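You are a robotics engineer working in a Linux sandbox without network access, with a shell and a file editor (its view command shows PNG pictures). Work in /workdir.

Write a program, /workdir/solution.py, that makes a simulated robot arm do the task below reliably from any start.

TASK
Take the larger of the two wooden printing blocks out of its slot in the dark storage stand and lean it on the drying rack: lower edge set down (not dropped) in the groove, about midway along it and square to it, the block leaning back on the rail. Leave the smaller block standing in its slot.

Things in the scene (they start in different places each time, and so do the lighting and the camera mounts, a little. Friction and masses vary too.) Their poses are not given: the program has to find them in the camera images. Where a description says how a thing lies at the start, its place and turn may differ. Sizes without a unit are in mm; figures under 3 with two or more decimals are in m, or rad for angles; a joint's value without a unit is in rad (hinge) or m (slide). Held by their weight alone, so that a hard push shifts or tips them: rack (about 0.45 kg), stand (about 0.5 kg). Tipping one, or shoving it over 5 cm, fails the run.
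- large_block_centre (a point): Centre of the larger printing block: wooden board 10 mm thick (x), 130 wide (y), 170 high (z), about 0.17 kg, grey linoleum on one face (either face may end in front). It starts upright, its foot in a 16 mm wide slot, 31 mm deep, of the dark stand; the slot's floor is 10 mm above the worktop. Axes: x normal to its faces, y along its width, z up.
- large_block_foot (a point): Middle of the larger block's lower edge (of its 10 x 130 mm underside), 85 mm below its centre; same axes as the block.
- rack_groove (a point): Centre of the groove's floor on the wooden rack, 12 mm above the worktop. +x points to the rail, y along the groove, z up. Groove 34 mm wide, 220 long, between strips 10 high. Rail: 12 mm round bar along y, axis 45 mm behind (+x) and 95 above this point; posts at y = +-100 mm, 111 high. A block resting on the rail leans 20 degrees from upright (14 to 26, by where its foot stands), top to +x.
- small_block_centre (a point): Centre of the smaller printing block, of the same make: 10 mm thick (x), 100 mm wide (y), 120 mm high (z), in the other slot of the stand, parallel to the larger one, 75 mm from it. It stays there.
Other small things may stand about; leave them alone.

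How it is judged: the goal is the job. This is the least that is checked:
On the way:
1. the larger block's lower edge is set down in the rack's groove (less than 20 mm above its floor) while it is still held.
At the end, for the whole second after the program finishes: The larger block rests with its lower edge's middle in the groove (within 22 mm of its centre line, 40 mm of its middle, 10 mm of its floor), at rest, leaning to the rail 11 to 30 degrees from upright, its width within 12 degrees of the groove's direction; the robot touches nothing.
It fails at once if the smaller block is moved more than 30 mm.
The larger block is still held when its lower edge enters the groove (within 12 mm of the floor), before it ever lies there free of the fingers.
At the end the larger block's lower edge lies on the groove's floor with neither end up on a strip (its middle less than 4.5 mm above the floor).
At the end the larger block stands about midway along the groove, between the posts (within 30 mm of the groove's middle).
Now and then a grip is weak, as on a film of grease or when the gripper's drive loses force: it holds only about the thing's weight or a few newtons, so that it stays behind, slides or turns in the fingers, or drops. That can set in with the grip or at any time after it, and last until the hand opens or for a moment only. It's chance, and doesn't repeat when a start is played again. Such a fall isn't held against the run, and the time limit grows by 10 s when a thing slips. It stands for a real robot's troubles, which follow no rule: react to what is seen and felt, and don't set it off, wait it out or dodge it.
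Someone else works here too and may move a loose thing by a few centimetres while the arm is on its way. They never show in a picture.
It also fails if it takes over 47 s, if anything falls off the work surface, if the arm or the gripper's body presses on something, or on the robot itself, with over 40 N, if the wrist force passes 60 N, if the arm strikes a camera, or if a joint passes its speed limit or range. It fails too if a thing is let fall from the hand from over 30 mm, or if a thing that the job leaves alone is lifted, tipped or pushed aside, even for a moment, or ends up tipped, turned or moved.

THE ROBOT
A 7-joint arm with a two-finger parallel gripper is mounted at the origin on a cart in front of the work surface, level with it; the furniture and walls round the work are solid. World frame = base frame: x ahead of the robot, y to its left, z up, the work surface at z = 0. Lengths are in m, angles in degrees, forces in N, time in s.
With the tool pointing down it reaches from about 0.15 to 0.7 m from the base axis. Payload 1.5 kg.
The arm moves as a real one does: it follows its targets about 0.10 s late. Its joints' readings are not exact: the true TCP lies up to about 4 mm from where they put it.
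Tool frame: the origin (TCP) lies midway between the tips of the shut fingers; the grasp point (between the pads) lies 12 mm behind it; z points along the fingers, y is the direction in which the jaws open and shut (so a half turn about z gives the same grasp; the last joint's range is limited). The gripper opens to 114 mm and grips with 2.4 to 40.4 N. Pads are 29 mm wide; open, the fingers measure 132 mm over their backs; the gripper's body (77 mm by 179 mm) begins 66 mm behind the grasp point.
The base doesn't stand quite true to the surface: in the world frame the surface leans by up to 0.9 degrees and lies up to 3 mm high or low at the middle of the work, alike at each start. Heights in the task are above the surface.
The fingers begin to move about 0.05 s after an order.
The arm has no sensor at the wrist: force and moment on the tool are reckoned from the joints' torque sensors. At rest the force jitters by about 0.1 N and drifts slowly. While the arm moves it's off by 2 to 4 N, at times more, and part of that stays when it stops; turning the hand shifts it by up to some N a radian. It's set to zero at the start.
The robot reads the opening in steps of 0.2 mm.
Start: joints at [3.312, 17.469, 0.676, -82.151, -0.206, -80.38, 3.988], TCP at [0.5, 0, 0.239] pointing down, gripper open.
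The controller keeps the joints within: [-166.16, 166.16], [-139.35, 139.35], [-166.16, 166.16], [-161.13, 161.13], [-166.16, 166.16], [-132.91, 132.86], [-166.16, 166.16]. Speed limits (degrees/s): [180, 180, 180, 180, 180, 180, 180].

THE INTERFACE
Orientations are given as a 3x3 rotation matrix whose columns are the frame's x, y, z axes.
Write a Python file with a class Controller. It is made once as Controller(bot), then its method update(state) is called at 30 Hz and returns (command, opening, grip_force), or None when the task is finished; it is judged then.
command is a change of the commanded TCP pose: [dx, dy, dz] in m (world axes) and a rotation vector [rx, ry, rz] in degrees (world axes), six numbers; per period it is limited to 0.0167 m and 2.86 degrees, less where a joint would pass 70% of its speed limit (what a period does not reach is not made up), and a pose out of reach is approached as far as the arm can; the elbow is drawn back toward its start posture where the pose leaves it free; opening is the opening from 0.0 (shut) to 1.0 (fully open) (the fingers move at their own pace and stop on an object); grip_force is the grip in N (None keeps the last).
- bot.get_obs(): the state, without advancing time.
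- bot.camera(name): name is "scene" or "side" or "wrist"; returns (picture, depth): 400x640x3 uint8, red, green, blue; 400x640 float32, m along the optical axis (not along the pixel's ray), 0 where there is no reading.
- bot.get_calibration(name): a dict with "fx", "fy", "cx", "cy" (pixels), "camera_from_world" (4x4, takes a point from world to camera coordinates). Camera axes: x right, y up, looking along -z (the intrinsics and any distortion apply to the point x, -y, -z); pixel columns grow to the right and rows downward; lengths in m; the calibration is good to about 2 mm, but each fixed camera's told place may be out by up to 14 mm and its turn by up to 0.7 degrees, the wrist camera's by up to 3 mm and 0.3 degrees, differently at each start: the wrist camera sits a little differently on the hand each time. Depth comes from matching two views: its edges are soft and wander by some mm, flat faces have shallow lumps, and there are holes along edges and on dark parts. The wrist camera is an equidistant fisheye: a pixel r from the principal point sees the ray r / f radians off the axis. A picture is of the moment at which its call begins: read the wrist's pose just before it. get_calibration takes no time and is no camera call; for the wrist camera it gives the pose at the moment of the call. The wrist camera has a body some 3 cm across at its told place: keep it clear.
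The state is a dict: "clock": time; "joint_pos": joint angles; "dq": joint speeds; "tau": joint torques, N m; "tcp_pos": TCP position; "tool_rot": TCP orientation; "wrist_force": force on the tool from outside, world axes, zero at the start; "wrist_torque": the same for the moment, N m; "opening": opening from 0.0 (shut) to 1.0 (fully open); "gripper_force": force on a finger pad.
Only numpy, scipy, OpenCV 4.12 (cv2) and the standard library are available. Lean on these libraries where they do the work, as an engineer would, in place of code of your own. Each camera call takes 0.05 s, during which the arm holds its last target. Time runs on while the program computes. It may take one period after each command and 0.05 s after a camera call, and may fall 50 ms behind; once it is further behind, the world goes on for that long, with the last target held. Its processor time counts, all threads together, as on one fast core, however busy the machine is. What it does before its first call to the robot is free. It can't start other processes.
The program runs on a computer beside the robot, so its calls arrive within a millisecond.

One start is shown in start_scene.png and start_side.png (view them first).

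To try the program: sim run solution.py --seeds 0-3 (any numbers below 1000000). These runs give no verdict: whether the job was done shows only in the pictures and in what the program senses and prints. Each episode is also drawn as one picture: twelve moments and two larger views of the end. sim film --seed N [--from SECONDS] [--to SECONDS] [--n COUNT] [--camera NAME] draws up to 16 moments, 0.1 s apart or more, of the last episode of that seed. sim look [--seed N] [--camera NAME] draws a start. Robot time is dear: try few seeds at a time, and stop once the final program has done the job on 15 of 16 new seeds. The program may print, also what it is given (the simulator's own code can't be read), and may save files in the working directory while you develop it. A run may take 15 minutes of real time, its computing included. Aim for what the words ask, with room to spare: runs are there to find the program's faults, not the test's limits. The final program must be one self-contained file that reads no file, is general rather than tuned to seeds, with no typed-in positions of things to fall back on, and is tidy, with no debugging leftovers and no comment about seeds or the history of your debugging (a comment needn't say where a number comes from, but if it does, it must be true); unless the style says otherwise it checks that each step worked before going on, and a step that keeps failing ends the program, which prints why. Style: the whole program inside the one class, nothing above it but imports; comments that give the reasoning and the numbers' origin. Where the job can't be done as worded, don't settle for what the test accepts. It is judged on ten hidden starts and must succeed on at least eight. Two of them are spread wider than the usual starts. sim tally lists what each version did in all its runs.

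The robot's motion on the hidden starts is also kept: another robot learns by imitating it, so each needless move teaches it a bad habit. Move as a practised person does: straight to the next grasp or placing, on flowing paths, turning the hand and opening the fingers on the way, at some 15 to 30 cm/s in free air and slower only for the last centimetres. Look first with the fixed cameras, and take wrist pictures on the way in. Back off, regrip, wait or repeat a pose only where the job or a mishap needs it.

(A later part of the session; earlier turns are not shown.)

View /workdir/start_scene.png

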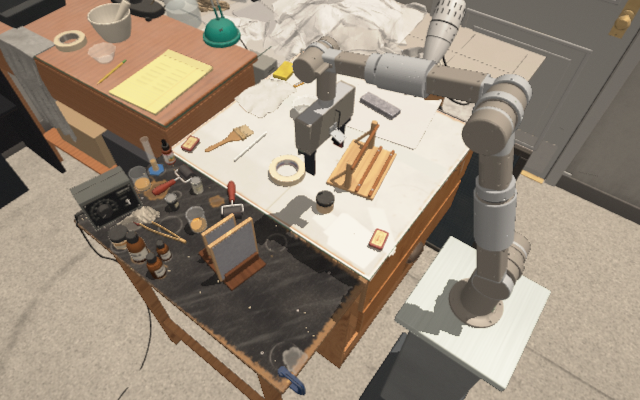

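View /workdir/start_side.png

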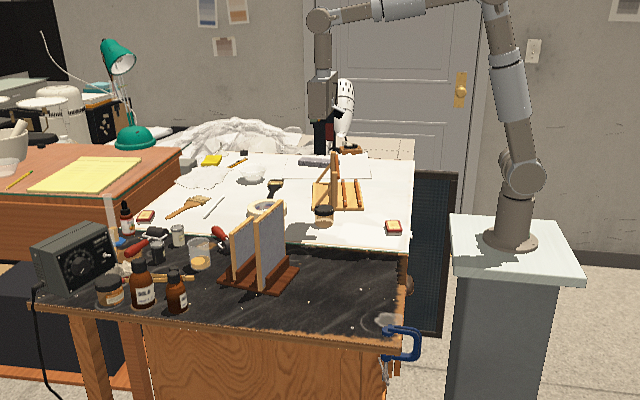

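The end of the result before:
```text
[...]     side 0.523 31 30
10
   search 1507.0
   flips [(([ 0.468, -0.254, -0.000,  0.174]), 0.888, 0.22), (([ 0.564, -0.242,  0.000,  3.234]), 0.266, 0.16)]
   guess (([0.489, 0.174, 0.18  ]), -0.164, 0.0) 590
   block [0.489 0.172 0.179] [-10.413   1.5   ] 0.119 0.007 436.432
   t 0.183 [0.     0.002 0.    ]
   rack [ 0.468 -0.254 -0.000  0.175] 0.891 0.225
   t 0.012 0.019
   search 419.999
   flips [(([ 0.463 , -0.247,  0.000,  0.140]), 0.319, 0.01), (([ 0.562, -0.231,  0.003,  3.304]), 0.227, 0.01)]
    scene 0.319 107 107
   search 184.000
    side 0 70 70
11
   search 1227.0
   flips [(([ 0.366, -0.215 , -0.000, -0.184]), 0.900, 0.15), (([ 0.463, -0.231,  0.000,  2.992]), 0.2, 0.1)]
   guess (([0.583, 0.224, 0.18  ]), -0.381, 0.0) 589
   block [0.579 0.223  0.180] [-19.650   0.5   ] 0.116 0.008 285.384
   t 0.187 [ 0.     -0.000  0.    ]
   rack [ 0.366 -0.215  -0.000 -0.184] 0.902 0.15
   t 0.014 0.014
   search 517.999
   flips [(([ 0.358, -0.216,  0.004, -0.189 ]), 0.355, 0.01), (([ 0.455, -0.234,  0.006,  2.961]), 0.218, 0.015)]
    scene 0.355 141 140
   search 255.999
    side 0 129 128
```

```bash
cd /workdir; mkdir -p logs; cat > wrap.txt <<'E'

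import pickle, os, time
Base = Controller
class Spy:
    def __init__(s, bot, log): s.b=bot; s.log=log
    def get_obs(s): s.st=s.b.get_obs(); return s.st
    def get_calibration(s,n): s.c=s.b.get_calibration(n); return s.c
    def camera(s,n):
        r=s.b.camera(n); s.log['pics'].append((n,s.st,s.c,r[0],r[1])); return r
class Controller(Base):
    def __init__(s, bot):
        s.log={'pics':[],'steps':[],'notes':[]}
        np.set_printoptions(precision=4,suppress=True,legacy='1.25',linewidth=200)
        Base.__init__(s, Spy(bot,s.log))
    def note(s,*a): s.log['notes'].append((s.state['clock'],a))
    def update(s, st):
        try: r=Base.update(s,st)
        except Exception:
            import traceback; print(traceback.format_exc()); r=None
        s.log['steps'].append((st,r,getattr(s,'pos',None),getattr(s,'rot',None)))
        if r is None or st['clock']>45+10*getattr(s,'slipped',0):
            s.log['table']=(s.table_rot,s.table_pos); s.log['shift']=s.camera_shift; s.log['rack']=getattr(s,'rack',None)
            k=len(os.listdir('/workdir/logs')); pickle.dump(s.log,open('/workdir/logs/l%03d.pkl'%k,'wb'))
            print('log',k)
            for t,a in s.log['notes']:
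                if a[0] not in ('block','rack','hold','search','flips','guess'): print('%.2f'%t,*a)
            return None
        return r
E
cat > go.sh <<'E'
cat solution.py wrap.txt > dev.py; sim run dev.py --seeds $1
E
cat > show.py <<'E'
import pickle,sys,numpy as np,re
from scipy.spatial.transform import Rotation as Ro
np.set_printoptions(precision=4,suppress=True,legacy='1.25',linewidth=220)
L=pickle.load(open('logs/l%03d.pkl'%int(sys.argv[1]),'rb'));mode=sys.argv[2]
t0,t1=(float(sys.argv[3]),float(sys.argv[4])) if len(sys.argv)>3 else (0,99)
ev=[]
if 'n' in mode:
  for t,a in L['notes']:
    if a[0] not in('flips',): ev.append((t,re.sub(r'(\d\.\d{4})\d+',r'\1',' '.join(map(str,a)))))
R,p=L['table']
if 's' in mode:
  for st,r,cp,cr in L['steps']:
    if cp is None: continue
    q=(st['tcp_pos']-p)@R
    ev.append((st['clock'],'   p %s e %s a %.1f F %s M %s g %.1f %.1f'%((q*1000).round(1),((cp-q)*1000).round(1),np.degrees(Ro.from_matrix(cr.T@R.T@st['tool_rot']).magnitude()),st['wrist_force'].round(1),st['wrist_torque'].round(2),st['opening']*114,st['gripper_force'])+(' q %s'%st['joint_pos'].round(0) if 'q' in mode else '')))
for t,e in sorted(ev,key=lambda e:e[0]):
  if t0<=t<=t1: print('%.2f'%t,e)
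E
sh go.sh 0-0; python3 show.py 0 ns | cut -c1-170; ls pics
```

```text
seed 0: ran (8.03 s)
  peaks (forces smoothed over 0.04 s; joint_speed as a share of its limit): {'wrist_N': 5.5, 'joint_speed': 0.44}
  printed:
    log 0
    0.15 reach
    2.02 grasp
    2.32 carry
    4.75 set_down
    5.32 touch [ 0.0021 -0.0032  0.014 ]
    5.68 let_go
    6.68 end [ 0.0556 -0.0045  0.174 ] 0.0925446061450156
seed 0 drawn, picture: /workdir/pics/film_13_0.png
1 run
0.00    p [499.7   7.  236.1] e [-0.1  1.1 -0.1] a 0.4 F [0. 0. 0.] M [-0. -0. -0.] g 113.9 0.0
0.15 search 1513.0
0.15 guess (array([0.4664, 0.2026, 0.18  ]), -0.2163, 0.0) 642
0.15 block [0.4677 0.2018 0.1798] [-13.564   1.   ] 0.1202 0.0086 519.2407
0.15 reach
0.23    p [499.7   7.2 236.1] e [-0.5  3.1 -0.2] a 1.1 F [-0.6 -0.3 -0.4] M [-0.11  0.12  0.03] g 113.9 0.0
0.27    p [499.7   7.1 236.1] e [-1.1  6.5 -0.4] a 2.3 F [-0.3 -0.7 -0.3] M [-0.15  0.08  0.01] g 113.6 0.0
0.30    p [499.7   7.  236.3] e [-1.8 11.  -0.8] a 3.7 F [-0.9 -1.6 -0.2] M [-0.29  0.14  0.02] g 111.5 0.0
0.33    p [499.8   7.1 236.8] e [-3.6 21.9 -1.6] a 6.2 F [-1.2 -2.1 -0.2] M [-0.37  0.21  0.02] g 108.7 0.0
0.37 block [0.4679 0.2015 0.1797] [-13.2182   1.    ] 0.1193 0.0087 500.6459
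0.37    p [499.8   7.3 237.2] e [-5.3 32.6 -2.3] a 8.2 F [-0.4 -1.1 -0.3] M [-0.17  0.13  0.03] g 105.4 0.0
0.45    p [496.   14.8 237.7] e [-2.5 31.2 -2.9] a 7.1 F [-2.1 -2.8 -0.1] M [-0.43  0.36  0.08] g 96.3 0.0
0.48    p [495.1  22.2 237.1] e [-2.5 29.8 -2.4] a 8.4 F [-0.9  1.8 -3. ] M [0.14 0.16 0.04] g 92.5 0.0
0.52    p [494.7  27.9 237. ] e [-3.1 30.1 -2.3] a 8.6 F [-1.7 -2.1 -1.2] M [-0.3   0.31  0.1 ] g 88.9 0.0
0.55    p [494.5  36.6 236.8] e [-3.8 27.4 -2. ] a 8.8 F [-2.2  0.6 -0.9] M [0.03 0.37 0.11] g 85.0 0.0
0.58    p [494.4  44.3 236.7] e [-5.5 30.3 -2. ] a 9.5 F [-2.7 -0.  -1.8] M [-0.08  0.5   0.15] g 81.2 0.0
0.62 block [0.4687 0.2035 0.1797] [-13.4173   1.    ] 0.1211 0.0089 544.8981
0.62    p [493.5  52.3 236.7] e [-6.1 32.7 -2. ] a 9.4 F [-2.  -0.5 -0.4] M [-0.17  0.39  0.14] g 77.6 0.0
0.70    p [490.5  69.5 236.6] e [-4.  21.3 -1.9] a 6.7 F [-3.9  2.  -1.2] M [0.09 0.64 0.19] g 68.2 0.0
0.73    p [490.   73.1 236.7] e [-4.3 23.4 -2. ] a 8.1 F [-1.5  0.1 -1.9] M [-0.04  0.27  0.09] g 64.4 0.0
0.77    p [489.1  77.6 236.7] e [-4.3 24.7 -2. ] a 8.5 F [-4.2  0.4  0.3] M [0.08 0.72 0.22] g 62.2 0.0
0.80    p [488.4  82.3 236.7] e [-4.5 25.7 -2. ] a 8.8 F [-3.5 -0.1 -0.5] M [-0.03  0.6   0.19] g 61.1 0.0
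0.83    p [487.7  87.3 236.8] e [-5.3 30.7 -2.1] a 9.5 F [-4.4 -0.5  1.6] M [0.01 0.78 0.23] g 60.6 0.0
0.87 block [0.469  0.2039 0.1796] [-13.5594   1.    ] 0.1197 0.0089 529.1911
0.87    p [486.8  93.1 236.8] e [-5.7 34.6 -2.1] a 10.1 F [-4.3 -1.9 -0.2] M [-0.3   0.73  0.23] g 60.3 0.0
0.95    p [484.7 109.9 236.7] e [-4.4 23.1 -2.1] a 7.0 F [-5.2 -0.5  0.3] M [-0.14  0.89  0.33] g 60.0 0.0
0.98    p [483.5 116.2 236.6] e [-4.  22.1 -2.5] a 8.1 F [-3.9 -0.9 -0.1] M [-0.18  0.66  0.18] g 60.0 0.0
1.02    p [482.1 122.6 236.5] e [-3.4 20.9 -3.8] a 8.4 F [-5.9  0.1 -0.4] M [-0.1   0.95  0.28] g 60.0 0.0
1.05    p [481.4 127.5 236.4] e [-3.5 21.2 -5.5] a 8.6 F [-5.4 -1.4 -1.5] M [-0.29  0.89  0.3 ] g 60.0 0.0
1.08    p [480.7 132.6 236.4] e [-4.1 25.1 -9.5] a 9.3 F [-6.3 -2.  -0.5] M [-0.38  1.07  0.35] g 60.0 0.0
1.12 block [0.4695 0.2052 0.1797] [-13.5579   1.    ] 0.1207 0.0079 283.8824
1.12    p [479.8 137.9 236.1] e [ -4.4  28.6 -13.6] a 9.9 F [-6.6 -1.4 -1.1] M [-0.32  1.09  0.33] g 60.0 0.0
1.20    p [477.7 152.  233.1] e [ -3.   19.1 -13.3] a 6.7 F [-5.5 -0.5 -1. ] M [-0.21  0.95  0.33] g 60.0 0.0
1.23    p [476.8 156.5 231.7] e [ -2.8  19.3 -14.8] a 8.0 F [-6.6 -2.5 -0.3] M [-0.53  1.07  0.36] g 60.0 0.0
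1.27    p [476.2 160.1 229.7] e [ -2.8  20.2 -15.8] a 8.2 F [-6.8 -3.2  1.8] M [-0.48  1.22  0.38] g 60.0 0.0
1.30    p [475.5 164.5 226.9] e [ -2.7  19.8 -16.1] a 7.9 F [-8.3 -2.6  0.8] M [-0.4   1.45  0.42] g 60.0 0.0
1.33    p [474.8 169.1 224.1] e [ -2.9  21.5 -19.3] a 8.5 F [-7.8 -2.9  0.4] M [-0.48  1.35  0.41] g 60.0 0.0
1.37 block [0.47   0.2052 0.1795] [-13.4208   1.    ] 0.1204 0.0079 18.9183
1.37    p [474.1 174.  221.1] e [ -3.   22.1 -25.7] a 9.0 F [-8.2 -2.1 -0.5] M [-0.42  1.35  0.39] g 60.0 0.0
1.45    p [472.4 186.8 212.5] e [ -1.8  11.7 -23.2] a 5.5 F [-7.6 -1.3 -1.1] M [-0.42  1.3   0.41] g 60.0 0.0
1.48    p [472.3 189.3 209.6] e [ -2.   10.8 -27. ] a 5.3 F [-8.8 -3.5  1.1] M [-0.66  1.46  0.44] g 60.0 0.0
1.52    p [472.3 191.4 204.8] e [ -2.3  10.  -28.9] a 4.9 F [-8.4 -3.3  2.5] M [-0.52  1.5   0.42] g 60.0 0.0
1.55    p [472.1 193.9 198.6] e [ -2.3   8.6 -28.8] a 4.2 F [-8.6 -3.4 -0. ] M [-0.59  1.48  0.42] g 60.0 0.0
1.58    p [471.6 196.4 192.2] e [ -2.2   7.5 -32.2] a 4.0 F [-7.3 -3.   0.3] M [-0.53  1.3   0.38] g 60.0 0.0
1.62 block [0.47   0.2062 0.1795] [-13.3874   1.    ] 0.1230 0.0075 31.0127
1.62    p [470.9 198.7 185.6] e [ -1.6   6.4 -33.8] a 3.5 F [-7.8 -3.4  0.6] M [-0.64  1.31  0.41] g 60.0 0.0
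1.70    p [469.5 201.7 169.6] e [ -0.2   3.8 -21.6] a 1.7 F [-10.3  -3.8  -1.3] M [-0.68  1.77  0.49] g 56.2 0.0
1.73    p [468.8 201.9 165.6] e [  0.5   3.9 -21. ] a 1.4 F [-8.1 -3.7  0.3] M [-0.66  1.36  0.39] g 53.0 0.0
1.77    p [468.2 202.3 161. ] e [  1.1   3.6 -19.3] a 1.0 F [-8.5 -3.6 -1.2] M [-0.63  1.37  0.38] g 49.5 0.0
1.80    p [468.1 203.3 156.4] e [  1.2   2.9 -17.2] a 0.8 F [-8.3 -4.6 -0.6] M [-0.8   1.42  0.44] g 46.0 0.0
1.83    p [468.2 204.  152.4] e [  1.    2.2 -17. ] a 0.7 F [-8.6 -3.5 -0. ] M [-0.62  1.48  0.41] g 42.2 0.0
1.87 block [0.4697 0.2063 0.1795] [-13.7657   1.    ] 0.1014 0.0085 12.6582
1.87    p [468.7 204.3 149.1] e [  0.3   2.  -16.1] a 0.5 F [-9.2 -2.9 -0.4] M [-0.53  1.54  0.38] g 38.6 0.0
1.95    p [470.3 204.6 141.6] e [-1.4  1.8 -9.6] a 0.7 F [-7.6 -2.3 -1.4] M [-0.44  1.33  0.37] g 31.7 0.0
1.98    p [470.5 204.3 139.9] e [-1.6  2.1 -8.6] a 0.7 F [-7.6 -2.5 -0.3] M [-0.43  1.29  0.33] g 30.8 0.0
2.02 grasp
2.02    p [470.4 204.  138.1] e [-1.5  2.4 -6.8] a 0.6 F [-9.2 -2.4 -0.7] M [-0.43  1.55  0.36] g 30.5 0.0
2.05    p [470.5 203.7 136.6] e [-1.6  2.7 -5.2] a 0.6 F [-8.1 -2.7 -1.3] M [-0.48  1.36  0.34] g 30.1 0.0
2.08    p [470.4 203.4 135.5] e [-1.5  3.1 -4.2] a 0.5 F [-9.2 -3.2 -1.4] M [-0.58  1.5   0.4 ] g 29.7 0.0
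2.12    p [470.4 203.2 134.8] e [-1.5  3.2 -3.5] a 0.5 F [-9.5 -3.  -1.7] M [-0.56  1.55  0.39] g 27.6 0.0
2.15    p [470.5 203.1 134.4] e [-1.6  3.3 -3.1] a 0.5 F [-9.1 -2.6 -1.8] M [-0.5   1.49  0.37] g 24.8 0.0
2.18    p [470.3 203.  134.1] e [-1.4  3.4 -2.8] a 0.5 F [-8.8 -2.6 -1.5] M [-0.48  1.44  0.36] g 21.3 0.0
2.22    p [470.1 202.9 133.7] e [-1.1  3.6 -2.4] a 0.4 F [-9.7 -2.5 -1.6] M [-0.48  1.59  0.39] g 17.8 0.0
2.25    p [469.9 202.8 133.5] e [-1.   3.7 -2.2] a 0.4 F [-9.7 -2.6 -1.2] M [-0.48  1.6   0.39] g 14.1 0.0
2.28    p [469.7 202.6 133.3] e [-0.8  3.8 -2. ] a 0.4 F [-9.8 -2.2 -1. ] M [-0.39  1.67  0.37] g 10.5 0.2
2.32 hold 0.0673 -0.0467 0.8294 [-0.0001  0.      0.1232] 485
2.32 carry
2.32    p [470.1 202.5 133.3] e [-1.2  3.9 -0.9] a 0.4 F [-9.4 -2.3  2.4] M [-0.43  1.52  0.39] g 9.8 29.9
2.40    p [470.  202.6 133.3] e [-1.   3.9  1.4] a 0.4 F [-9.3 -2.5  0.7] M [-0.5   1.41  0.42] g 9.8 29.9
2.43    p [470.  202.5 133.3] e [-1.1  3.9  4.7] a 0.4 F [-9.1 -2.6 -1. ] M [-0.49  1.41  0.42] g 9.8 29.9
2.47    p [469.3 202.4 133.4] e [-0.4  4.   9. ] a 0.3 F [-8.4 -2.5 -3.6] M [-0.47  1.41  0.37] g 9.8 29.9
2.50    p [468.  202.  133.9] e [ 0.9  4.5 19.7] a 0.0 F [-9.3 -3.9 -6.1] M [-0.71  1.15  0.53] g 9.8 29.9
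2.53 hold 0.0667 -0.0465 0.7512 [-0.0004  0.      0.1234] 491
2.53 rack None 0 0
2.53    p [468.2 201.7 135.5] e [ 0.7  4.7 32.7] a 0.2 F [-8.1 -4.  -5. ] M [-0.77  1.2   0.48] g 9.8 29.9
2.62    p [468.7 201.  146.4] e [ 0.3  5.5 30.4] a 0.4 F [-7.9 -3.6 -2.6] M [-0.63  1.28  0.38] g 9.8 29.9
2.65    p [468.6 200.8 151.4] e [ 0.3  5.6 34.1] a 0.5 F [-7.6 -3.9 -6.9] M [-0.77  1.06  0.46] g 9.8 29.9
2.68    p [468.6 200.4 158.6] e [ 0.3  5.8 35.6] a 0.5 F [-8.5 -4.5 -6.2] M [-0.86  1.22  0.5 ] g 9.8 29.9
2.72    p [468.8 200.2 167.5] e [ 0.2  5.4 35.2] a 0.6 F [-9.1 -3.2 -4.7] M [-0.63  1.49  0.41] g 9.8 29.9
2.75    p [468.8 200.3 176.5] e [ 0.3  3.5 40. ] a 0.9 F [-9.6 -4.2 -2.8] M [-0.75  1.57  0.45] g 9.8 29.9
2.78 hold 0.0668 -0.0464 0.4818 [0.0004 0.     0.1236] 475
2.78 search 34.0
2.78 rack None 0 0
2.78    p [469.1 200.3 185.4] e [ 0.3 -0.8 43.3] a 1.4 F [-8.8 -3.3 -4.6] M [-0.62  1.4   0.4 ] g 9.8 29.9
2.87    p [468.9 200.7 207.6] e [ 0.9 -4.6 27.4] a 1.6 F [-9.3 -5.1 -1.1] M [-0.9   1.49  0.47] g 9.8 29.9
2.90    p [468.7 201.4 213.7] e [ 1.5 -9.6 27. ] a 1.8 F [-8.1 -2.  -4.2] M [-0.47  1.29  0.4 ] g 9.8 29.9
2.93    p [468.4 200.3 220.3] e [  2.3 -13.7  25.7] a 2.2 F [-7.7 -0.1 -3.7] M [-0.17  1.22  0.3 ] g 9.8 29.9
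2.97    p [468.4 196.6 227.2] e [  2.9 -16.3  23.4] a 2.4 F [-9.4 -2.1 -3. ] M [-0.47  1.45  0.36] g 9.8 29.9
3.00    p [469.1 192.5 233.8] e [  3.2 -25.6  23.5] a 3.6 F [-9.1 -3.1 -3.3] M [-0.6   1.39  0.39] g 9.8 29.9
3.03 hold 0.0668 -0.0464 0.5437 [0.0003 0.     0.1235] 482
3.03 search 65.0
3.03 rack None 0 0
3.03    p [470.  188.1 239.6] e [  3.5 -36.6  22.6] a 4.9 F [-7.2 -2.  -3.4] M [-0.45  1.1   0.33] g 9.8 29.9
3.12    p [471.7 170.2 253.1] e [  2.6 -27.7  11.2] a 3.8 F [-9.3 -4.6 -1.2] M [-0.82  1.44  0.45] g 9.8 29.9
3.15    p [472.9 162.5 256.6] e [  2.1 -29.    9.4] a 4.6 F [-8.8 -5.4 -3.8] M [-0.95  1.29  0.45] g 9.8 29.9
3.18    p [473.  156.4 259.9] e [  2.8 -32.    7.5] a 4.3 F [-9.7 -2.6 -1.6] M [-0.48  1.52  0.47] g 9.8 29.9
3.22    p [473.3 148.4 262.8] e [  3.2 -33.1   5.7] a 4.0 F [-10.   -1.8  -0.7] M [-0.39  1.59  0.44] g 9.8 29.9
3.25    p [474.4 138.6 265.1] e [  3.3 -39.3   4.8] a 5.0 F [-9.4 -3.5 -0.9] M [-0.6   1.48  0.46] g 9.8 29.9
3.28 hold 0.0673 -0.0465 0.6007 [0.0006 0.     0.1234] 488
3.28 search 101.9999
3.28 rack None 0 0
3.28    p [475.6 128.4 266.9] e [  3.3 -45.    3.5] a 6.0 F [-9.4 -3.5 -1.9] M [-0.59  1.43  0.42] g 9.8 29.9
3.37    p [478.4 102.5 269.5] e [  1.2 -28.1   1. ] a 4.5 F [-9.3 -6.7 -2.2] M [-1.1   1.38  0.71] g 9.8 29.9
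3.40    p [479.1  92.2 270.4] e [  1.1 -26.9   0. ] a 5.4 F [-10.3  -4.6  -1.1] M [-0.72  1.54  0.41] g 9.8 29.9
3.43    p [479.   83.  271.1] e [  1.9 -26.8  -0.9] a 4.9 F [-11.5  -5.3  -2. ] M [-0.87  1.59  0.56] g 9.8 29.9
3.47    p [479.9  74.8 271.2] e [  1.7 -27.6  -1.2] a 4.8 F [-11.5  -2.3   0.1] M [-0.33  1.78  0.39] g 9.8 29.9
3.50    p [481.1  66.3 271. ] e [  1.3 -34.9  -1.4] a 5.5 F [-9.5 -4.3 -1.1] M [-0.66  1.39  0.46] g 9.8 29.9
3.53 hold 0.0669 -0.0463 0.2832 [0.0011 0.     0.1236] 494
3.53 search 207.9999
3.53 rack None 0 0
3.53    p [481.7  58.6 270.8] e [  0.8 -42.9  -1.5] a 5.6 F [-9.8 -2.9 -2.3] M [-0.46  1.32  0.41] g 9.8 29.9
3.62    p [483.4  36.9 269.7] e [ -1.1 -30.2  -0.4] a 3.1 F [-8.9 -6.8 -3.6] M [-1.07  1.09  0.73] g 9.8 29.9
3.65    p [483.8  27.6 269.6] e [ -1.8 -29.9  -0.5] a 3.2 F [-9.2 -4.2 -1.5] M [-0.65  1.21  0.43] g 9.8 29.9
3.68    p [483.4  18.4 269.7] e [ -1.8 -29.9  -0.7] a 2.2 F [-9.9 -4.6 -0.6] M [-0.69  1.36  0.5 ] g 9.8 29.9
3.72    p [483.5   9.6 269.5] e [ -2.5 -30.3  -0.5] a 1.8 F [-9.2 -5.6 -2.3] M [-0.87  1.12  0.61] g 9.8 29.9
3.75    p [483.7   0.8 269.2] e [ -3.7 -37.6  -0.3] a 1.7 F [-9.6 -4.6 -2.6] M [-0.68  1.17  0.52] g 9.8 29.9
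3.78 hold 0.0674 -0.0466 0.8178 [0.     0.     0.1234] 496
3.78 rack [ 0.4341 -0.1598  0.0001  0.076 ] 0.8040 0.01
3.78    p [483.3  -8.  269.2] e [ -4.4 -45.3  -2. ] a 1.3 F [-9.1 -5.7 -0.5] M [-0.83  1.26  0.59] g 9.8 29.9
3.87    p [482.2 -31.5 269. ] e [ -4.  -31.   -3.8] a 0.7 F [-9.9 -6.2 -1.4] M [-0.91  1.3   0.6 ] g 9.8 29.9
3.90    p [481.5 -40.7 268.9] e [ -3.9 -30.7  -6.8] a 1.1 F [-9.3 -5.7 -0. ] M [-0.85  1.25  0.56] g 9.8 29.9
3.93    p [480.5 -49.3 268.2] e [ -3.7 -30.8  -9.5] a 0.8 F [-11.5  -3.8  -0.1] M [-0.55  1.59  0.48] g 9.8 29.9
3.97    p [480.3 -58.5 267.1] e [ -4.1 -30.  -12.2] a 0.5 F [-10.9  -5.5  -0.6] M [-0.81  1.44  0.6 ] g 9.8 29.9
4.00    p [480.9 -67.4 265.3] e [ -6.  -34.7 -17.4] a 0.6 F [-9.6 -4.3  0.8] M [-0.64  1.36  0.5 ] g 9.8 29.9
4.03 hold 0.0672 -0.0465 0.6335 [0.0004 0.     0.1235] 492
4.03 rack [ 0.4383 -0.163   0.0003  0.1174] 0.7727 0.03
4.03    p [480.9 -76.2 262.7] e [ -6.9 -37.7 -22.1] a 0.8 F [-9.1 -4.7  0.6] M [-0.7   1.25  0.52] g 9.8 29.9
4.12    p [479.  -98.7 253.1] e [ -5.6 -21.3 -17.5] a 0.8 F [-7.4 -7.2 -1.5] M [-1.09  0.99  0.7 ] g 9.8 29.9
4.15    p [ 477.5 -107.5  250.1] e [ -4.5 -17.8 -20.4] a 1.0 F [-9.5 -4.7 -0. ] M [-0.65  1.28  0.45] g 9.8 29.9
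4.18    p [ 476.1 -115.3  246.5] e [ -3.5 -14.8 -23.4] a 1.1 F [-11.2  -6.    0.6] M [-0.87  1.52  0.59] g 9.8 29.9
4.22    p [ 476.  -121.9  241.4] e [ -3.8 -12.5 -25.1] a 1.3 F [-8.  -5.8  0.5] M [-0.81  1.09  0.56] g 9.8 29.9
4.25    p [ 475.8 -128.   235.7] e [ -4.2 -13.2 -31.6] a 1.3 F [-7.4 -7.5  0.9] M [-1.07  1.07  0.69] g 9.8 29.9
4.28 hold 0.0668 -0.0467 0.8294 [-0.0006  0.      0.1233] 495
4.28 rack [ 0.438  -0.1641  0.0003  0.1271] 0.76 0.115
4.28    p [ 475.3 -132.6  229.6] e [ -3.6 -14.7 -37. ] a 1.5 F [-10.   -6.3  -0. ] M [-0.9   1.33  0.62] g 9.8 29.9
4.37    p [ 475.5 -141.4  211.2] e [ -3.8  -8.6 -25.5] a 1.3 F [-9.4 -7.  -3.8] M [-1.02  1.16  0.73] g 9.8 29.9
4.40    p [ 474.3 -144.6  206.3] e [ -2.6  -7.7 -27. ] a 1.2 F [-11.1  -6.1   0.5] M [-0.93  1.48  0.65] g 9.8 29.9
4.43    p [ 474.5 -147.9  200.1] e [ -2.7  -6.4 -26.7] a 1.1 F [-10.   -5.1   1.6] M [-0.77  1.42  0.54] g 9.8 29.9
4.47    p [ 475.7 -150.7  192.7] e [ -3.9  -5.1 -24.7] a 1.1 F [-7.8 -6.9  1. ] M [-1.01  1.2   0.7 ] g 9.8 29.9
4.50    p [ 475.7 -153.1  185.8] e [ -3.9  -5.  -26.2] a 1.1 F [-8.7 -7.2 -0.1] M [-1.06  1.26  0.75] g 9.8 29.9
4.53 hold 0.0667 -0.0464 0.4695 [0.0004 0.     0.1236] 486
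4.53 rack [ 0.4373 -0.1636  0.0006  0.1213] 0.8643 0.13
4.53    p [ 474.9 -155.3  179.6] e [ -3.4  -4.  -26.9] a 0.9 F [-10.1  -6.5   0.9] M [-0.98  1.5   0.69] g 9.8 29.9
4.62    p [ 475.  -160.2  165.2] e [ -3.6   0.4 -15.6] a 0.9 F [-10.3  -6.   -1.8] M [-0.85  1.43  0.63] g 9.8 29.9
4.65    p [ 474.  -161.8  161.9] e [ -2.7   1.6 -14.9] a 0.8 F [-10.9  -7.2  -0.1] M [-1.07  1.49  0.73] g 9.8 29.9
4.68    p [ 473.8 -162.7  158.3] e [ -2.5   2.4 -13.6] a 0.8 F [-10.8  -6.5   0.4] M [-0.96  1.49  0.67] g 9.8 29.9
4.72    p [ 474.3 -163.2  154.4] e [ -3.    2.7 -11.5] a 0.8 F [-8.9 -6.2  0.4] M [-0.9   1.3   0.64] g 9.8 29.9
4.75 set_down
4.75    p [ 474.1 -163.5  151.2] e [-2.8  2.9 -9.2] a 0.8 F [-9.  -7.1 -1.2] M [-1.03  1.19  0.72] g 9.8 29.9
4.78    p [ 473.5 -163.7  148.7] e [-2.2  2.9 -7.5] a 0.7 F [-10.3  -6.8  -0.6] M [-1.    1.41  0.71] g 9.8 29.9
4.82    p [ 473.3 -163.7  146.6] e [-2.   2.9 -6.3] a 0.6 F [-10.   -6.6  -0.8] M [-0.98  1.34  0.69] g 9.8 29.9
4.85    p [ 473.4 -163.7  145. ] e [-2.2  2.8 -5.5] a 0.6 F [-9.5 -7.  -0.7] M [-1.02  1.28  0.72] g 9.8 29.9
4.88    p [ 473.5 -163.6  144. ] e [-2.2  2.7 -5.3] a 0.6 F [-9.7 -6.7 -0.5] M [-0.99  1.31  0.68] g 9.8 29.9
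4.92    p [ 473.5 -163.3  143.2] e [-2.2  2.4 -5.4] a 0.5 F [-9.6 -6.5 -0.4] M [-0.97  1.3   0.67] g 9.8 29.9
4.95    p [ 473.7 -162.9  142.3] e [-2.4  2.  -5.3] a 0.5 F [-9.8 -5.6 -1.1] M [-0.85  1.28  0.63] g 9.8 29.9
4.98    p [ 473.7 -163.1  141.4] e [-2.4  2.2 -5.3] a 0.5 F [-10.1  -6.6  -0.9] M [-1.01  1.35  0.72] g 9.8 29.9
5.02    p [ 473.5 -163.5  140.7] e [-2.2  2.6 -5.3] a 0.5 F [-10.5  -6.3  -1. ] M [-0.94  1.38  0.67] g 9.8 29.9
5.05    p [ 473.2 -163.8  139.9] e [-2.   2.9 -5.4] a 0.5 F [-9.7 -6.4 -0.1] M [-0.93  1.32  0.66] g 9.8 29.9
5.08    p [ 473.1 -164.   139. ] e [-1.8  3.1 -5.4] a 0.5 F [-9.8 -6.6  0.1] M [-0.97  1.37  0.69] g 9.8 29.9
5.12    p [ 473.  -164.2  138.2] e [-1.8  3.2 -5.3] a 0.5 F [-10.2  -6.7  -0.1] M [-0.99  1.41  0.71] g 9.8 29.9
5.15    p [ 473.  -164.3  137.3] e [-1.8  3.3 -5.3] a 0.5 F [-10.5  -7.    0.2] M [-1.06  1.49  0.72] g 9.8 29.9
5.18    p [ 472.9 -164.3  136.4] e [-1.6  3.4 -5.3] a 0.5 F [-11.1  -7.4   0.8] M [-1.1   1.65  0.8 ] g 9.8 29.9
5.22    p [ 472.9 -164.4  135.6] e [-1.6  3.5 -5.2] a 0.4 F [-10.6  -7.4   1.4] M [-1.08  1.61  0.75] g 9.8 29.9
5.25    p [ 472.8 -164.5  134.7] e [-1.5  3.6 -5.2] a 0.4 F [-10.4  -7.5   0.6] M [-1.09  1.51  0.77] g 9.8 29.9
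5.28    p [ 472.7 -164.6  133.9] e [-1.5  3.7 -5.2] a 0.4 F [-10.   -7.2   0.8] M [-1.07  1.47  0.75] g 9.8 29.9
5.32 touch [ 0.0021 -0.0032  0.014 ]
5.32    p [ 472.8 -164.6  133.5] e [-0.3  3.1 -4.2] a 0.8 F [-9.  -5.8  3.8] M [-0.93  1.43  0.67] g 9.8 29.9
5.35    p [ 472.9 -164.5  133.4] e [ 0.8  2.5 -3.3] a 1.2 F [-9.5 -5.   5.6] M [-0.9   1.68  0.62] g 9.8 29.9
5.38    p [ 473.  -164.4  133.3] e [ 1.9  1.9 -2.7] a 1.5 F [-9.3 -4.3  8.3] M [-0.84  1.71  0.56] g 9.8 29.9
5.42    p [ 473.4 -164.5  133.2] e [ 2.5  1.6 -2.2] a 1.6 F [-9.7 -5.1  7.7] M [-0.94  1.74  0.64] g 9.8 29.9
5.45    p [ 474.  -164.7  133.1] e [ 2.8  1.7 -2. ] a 1.7 F [-9.5 -5.6  6.7] M [-0.88  1.68  0.67] g 9.8 29.9
5.48    p [ 474.7 -165.1  133. ] e [ 2.9  1.9 -1.8] a 1.6 F [-9.6 -5.   4. ] M [-0.79  1.54  0.62] g 9.8 29.9
5.52    p [ 475.2 -165.9  132.8] e [ 2.9  2.7 -1.5] a 1.4 F [-9.5 -6.1  2.9] M [-0.9   1.48  0.69] g 9.8 29.9
5.55    p [ 475.8 -166.8  132.6] e [ 2.7  3.5 -1.2] a 1.2 F [-9.6 -5.4  2.6] M [-0.77  1.5   0.59] g 9.8 29.9
5.58    p [ 476.5 -167.3  132.4] e [ 2.4  4.  -1. ] a 1.0 F [-10.2  -5.9   2.1] M [-0.85  1.54  0.65] g 9.8 29.9
5.62    p [ 477.1 -167.3  132.2] e [ 1.9  3.9 -0.9] a 0.8 F [-11.   -5.5   2.2] M [-0.82  1.69  0.62] g 9.8 29.9
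5.65    p [ 477.6 -167.3  132.1] e [ 1.5  3.9 -0.8] a 0.7 F [-11.   -5.6   1.6] M [-0.83  1.66  0.63] g 9.8 29.9
5.68 let_go
5.68    p [ 478.  -167.3  132.1] e [ 1.2  4.  -0.7] a 0.6 F [-10.8  -6.5   1.1] M [-0.97  1.59  0.73] g 9.8 29.9
5.72    p [ 478.5 -167.5  132. ] e [ 0.7  4.1 -0.6] a 0.5 F [-9.8 -6.7  0.5] M [-1.01  1.37  0.73] g 9.8 29.9
5.75    p [ 479.  -167.6  132. ] e [ 0.1  4.2 -0.6] a 0.4 F [-9.5 -6.4  1.6] M [-0.9   1.37  0.72] g 10.3 0.0
5.78    p [ 479.5 -167.7  132.3] e [-0.3  4.3 -0.9] a 0.3 F [-9.8 -6.2  1.5] M [-0.88  1.4   0.69] g 12.4 0.0
5.82    p [ 479.6 -167.7  132.6] e [-0.5  4.3 -1.3] a 0.4 F [-10.6  -5.6   1.3] M [-0.78  1.47  0.67] g 15.2 0.0
5.85    p [ 479.8 -167.7  132.9] e [-0.6  4.3 -1.5] a 0.3 F [-9.9 -5.4  1.1] M [-0.76  1.35  0.6 ] g 18.6 0.0
5.88    p [ 480.  -167.7  133. ] e [-0.8  4.3 -1.6] a 0.3 F [-9.5 -5.8  1.2] M [-0.83  1.31  0.64] g 22.1 0.0
5.92    p [ 480.1 -167.6  133. ] e [-0.9  4.2 -1.7] a 0.3 F [-9.7 -6.4  1.1] M [-0.93  1.33  0.71] g 25.7 0.0
5.95    p [ 480.1 -167.5  133.1] e [-0.6  4.1 -0.7] a 0.3 F [-9.6 -6.4  0.9] M [-0.91  1.28  0.7 ] g 29.5 0.0
5.98    p [ 480.2 -167.4  133.2] e [-0.   4.2  1.4] a 0.3 F [-9.8 -6.2  1.2] M [-0.88  1.33  0.7 ] g 33.2 0.0
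6.02    p [ 480.3 -167.3  133.4] e [0.9 4.1 4.3] a 0.3 F [-9.9 -5.9  0.5] M [-0.86  1.32  0.67] g 36.5 0.0
6.05    p [ 480.4 -167.2  134.2] e [2.2 4.1 7.8] a 0.3 F [-10.3  -5.9   0.2] M [-0.83  1.35  0.66] g 38.2 0.0
6.08    p [ 480.7 -167.2  135.8] e [ 3.5  4.3 11.4] a 0.3 F [-10.1  -5.   -1.2] M [-0.72  1.18  0.58] g 39.2 0.0
6.12    p [ 481.5 -167.3  138.4] e [ 4.9  4.6 15.2] a 0.3 F [-10.   -5.8  -1.1] M [-0.83  1.17  0.65] g 39.5 0.0
6.15    p [ 482.6 -167.2  141.8] e [ 5.8  4.7 18.4] a 0.3 F [-9.2 -5.6  0.2] M [-0.78  1.19  0.61] g 39.8 0.0
6.18    p [ 484.2 -166.9  146.3] e [ 6.4  4.7 20.6] a 0.3 F [-9.2 -6.4 -0.1] M [-0.92  1.15  0.69] g 39.8 0.0
6.22    p [ 486.1 -166.6  151.7] e [ 6.7  4.6 21.6] a 0.3 F [-8.7 -7.9  0.1] M [-1.13  1.09  0.86] g 40.0 0.0
6.25    p [ 488.3 -166.3  157.7] e [ 6.6  4.4 21.4] a 0.4 F [-10.1  -5.8   0.1] M [-0.84  1.27  0.68] g 40.0 0.0
6.28    p [ 490.6 -166.1  164.2] e [ 6.5  4.5 20.3] a 0.3 F [-9.6 -5.9  0.2] M [-0.84  1.22  0.65] g 40.0 0.0
6.32    p [ 492.9 -165.9  170.8] e [ 6.3  4.5 18.5] a 0.4 F [-10.   -5.4   1.8] M [-0.76  1.45  0.62] g 40.0 0.0
6.35    p [ 495.  -165.9  177.3] e [ 6.2  4.6 16.4] a 0.4 F [-9.1 -6.   1.8] M [-0.86  1.25  0.67] g 40.0 0.0
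6.38    p [ 497.3 -165.7  183.3] e [ 5.5  4.6 14.3] a 0.4 F [-9.4 -6.9  2.5] M [-0.98  1.38  0.75] g 40.0 0.0
6.42    p [ 499.6 -165.5  188.6] e [ 4.6  4.6 12.3] a 0.4 F [-11.   -7.    1.7] M [-1.03  1.55  0.77] g 40.0 0.0
6.45    p [ 501.6 -165.3  193.3] e [ 3.6  4.4 10.6] a 0.5 F [-9.8 -5.9  1.7] M [-0.85  1.38  0.67] g 40.0 0.0
6.48    p [ 503.3 -165.   197.5] e [2.7 4.2 9. ] a 0.5 F [-9.7 -6.3  2.2] M [-0.91  1.42  0.7 ] g 40.0 0.0
6.52    p [ 504.8 -164.8  201.2] e [1.8 4.1 7.5] a 0.5 F [-9.7 -6.4  1.4] M [-0.93  1.33  0.72] g 40.0 0.0
6.55    p [ 506.  -164.7  204.4] e [1.1 4.  6.1] a 0.5 F [-10.3  -6.4   1.2] M [-0.93  1.41  0.72] g 40.0 0.0
6.58    p [ 506.9 -164.6  207.2] e [0.5 3.9 4.7] a 0.5 F [-9.9 -5.4  1.3] M [-0.79  1.37  0.62] g 40.0 0.0
6.62    p [ 507.6 -164.5  209.6] e [0.  3.9 3.5] a 0.5 F [-10.2  -5.7   1.6] M [-0.81  1.44  0.65] g 40.0 0.0
6.65    p [ 508.2 -164.4  211.6] e [-0.4  3.8  2.4] a 0.5 F [-9.6 -5.9  1.4] M [-0.85  1.32  0.65] g 40.0 0.0
6.68 block [ 0.493  -0.1613  0.1746] [ 7.0413 20.    ] 0.1211 0.0084 24.7471
6.68 end [ 0.0556 -0.0045  0.174 ] 0.0925
6.68    p [ 508.5 -164.4  213.3] e [-0.7  3.8  0.8] a 0.4 F [-9.9 -5.   1. ] M [-0.71  1.35  0.56] g 40.0 0.0
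dep.png
film_13_0.png
look_1.png
look_2.png
m_scene.png
m_side.png
m_wrist.png
t.png
t2.png
t3.png
```

View /workdir/pics/film_13_0.png

```bash
cd /workdir; cat > wp.py <<'E'
import pickle,sys,cv2,numpy as np
L=pickle.load(open('logs/l%03d.pkl'%int(sys.argv[1]),'rb'))
t0,t1=float(sys.argv[2]),float(sys.argv[3])
P=[p for p in L['pics'] if t0<=p[1]['clock']<=t1]
P=[P[i] for i in np.unique(np.linspace(0,len(P)-1,12).astype(int))]
I=[cv2.putText(np.ascontiguousarray(p[3][:,:,::-1]),'%.2f'%p[1]['clock'],(10,30),0,1,(0,255,0),2) for p in P]
while len(I)%3: I.append(I[0]*0)
cv2.imwrite('pics/w.png',np.vstack([np.hstack(I[i:i+3]) for i in range(0,len(I),3)]))
E
python3 wp.py 0 1 7
```

View /workdir/pics/w.png

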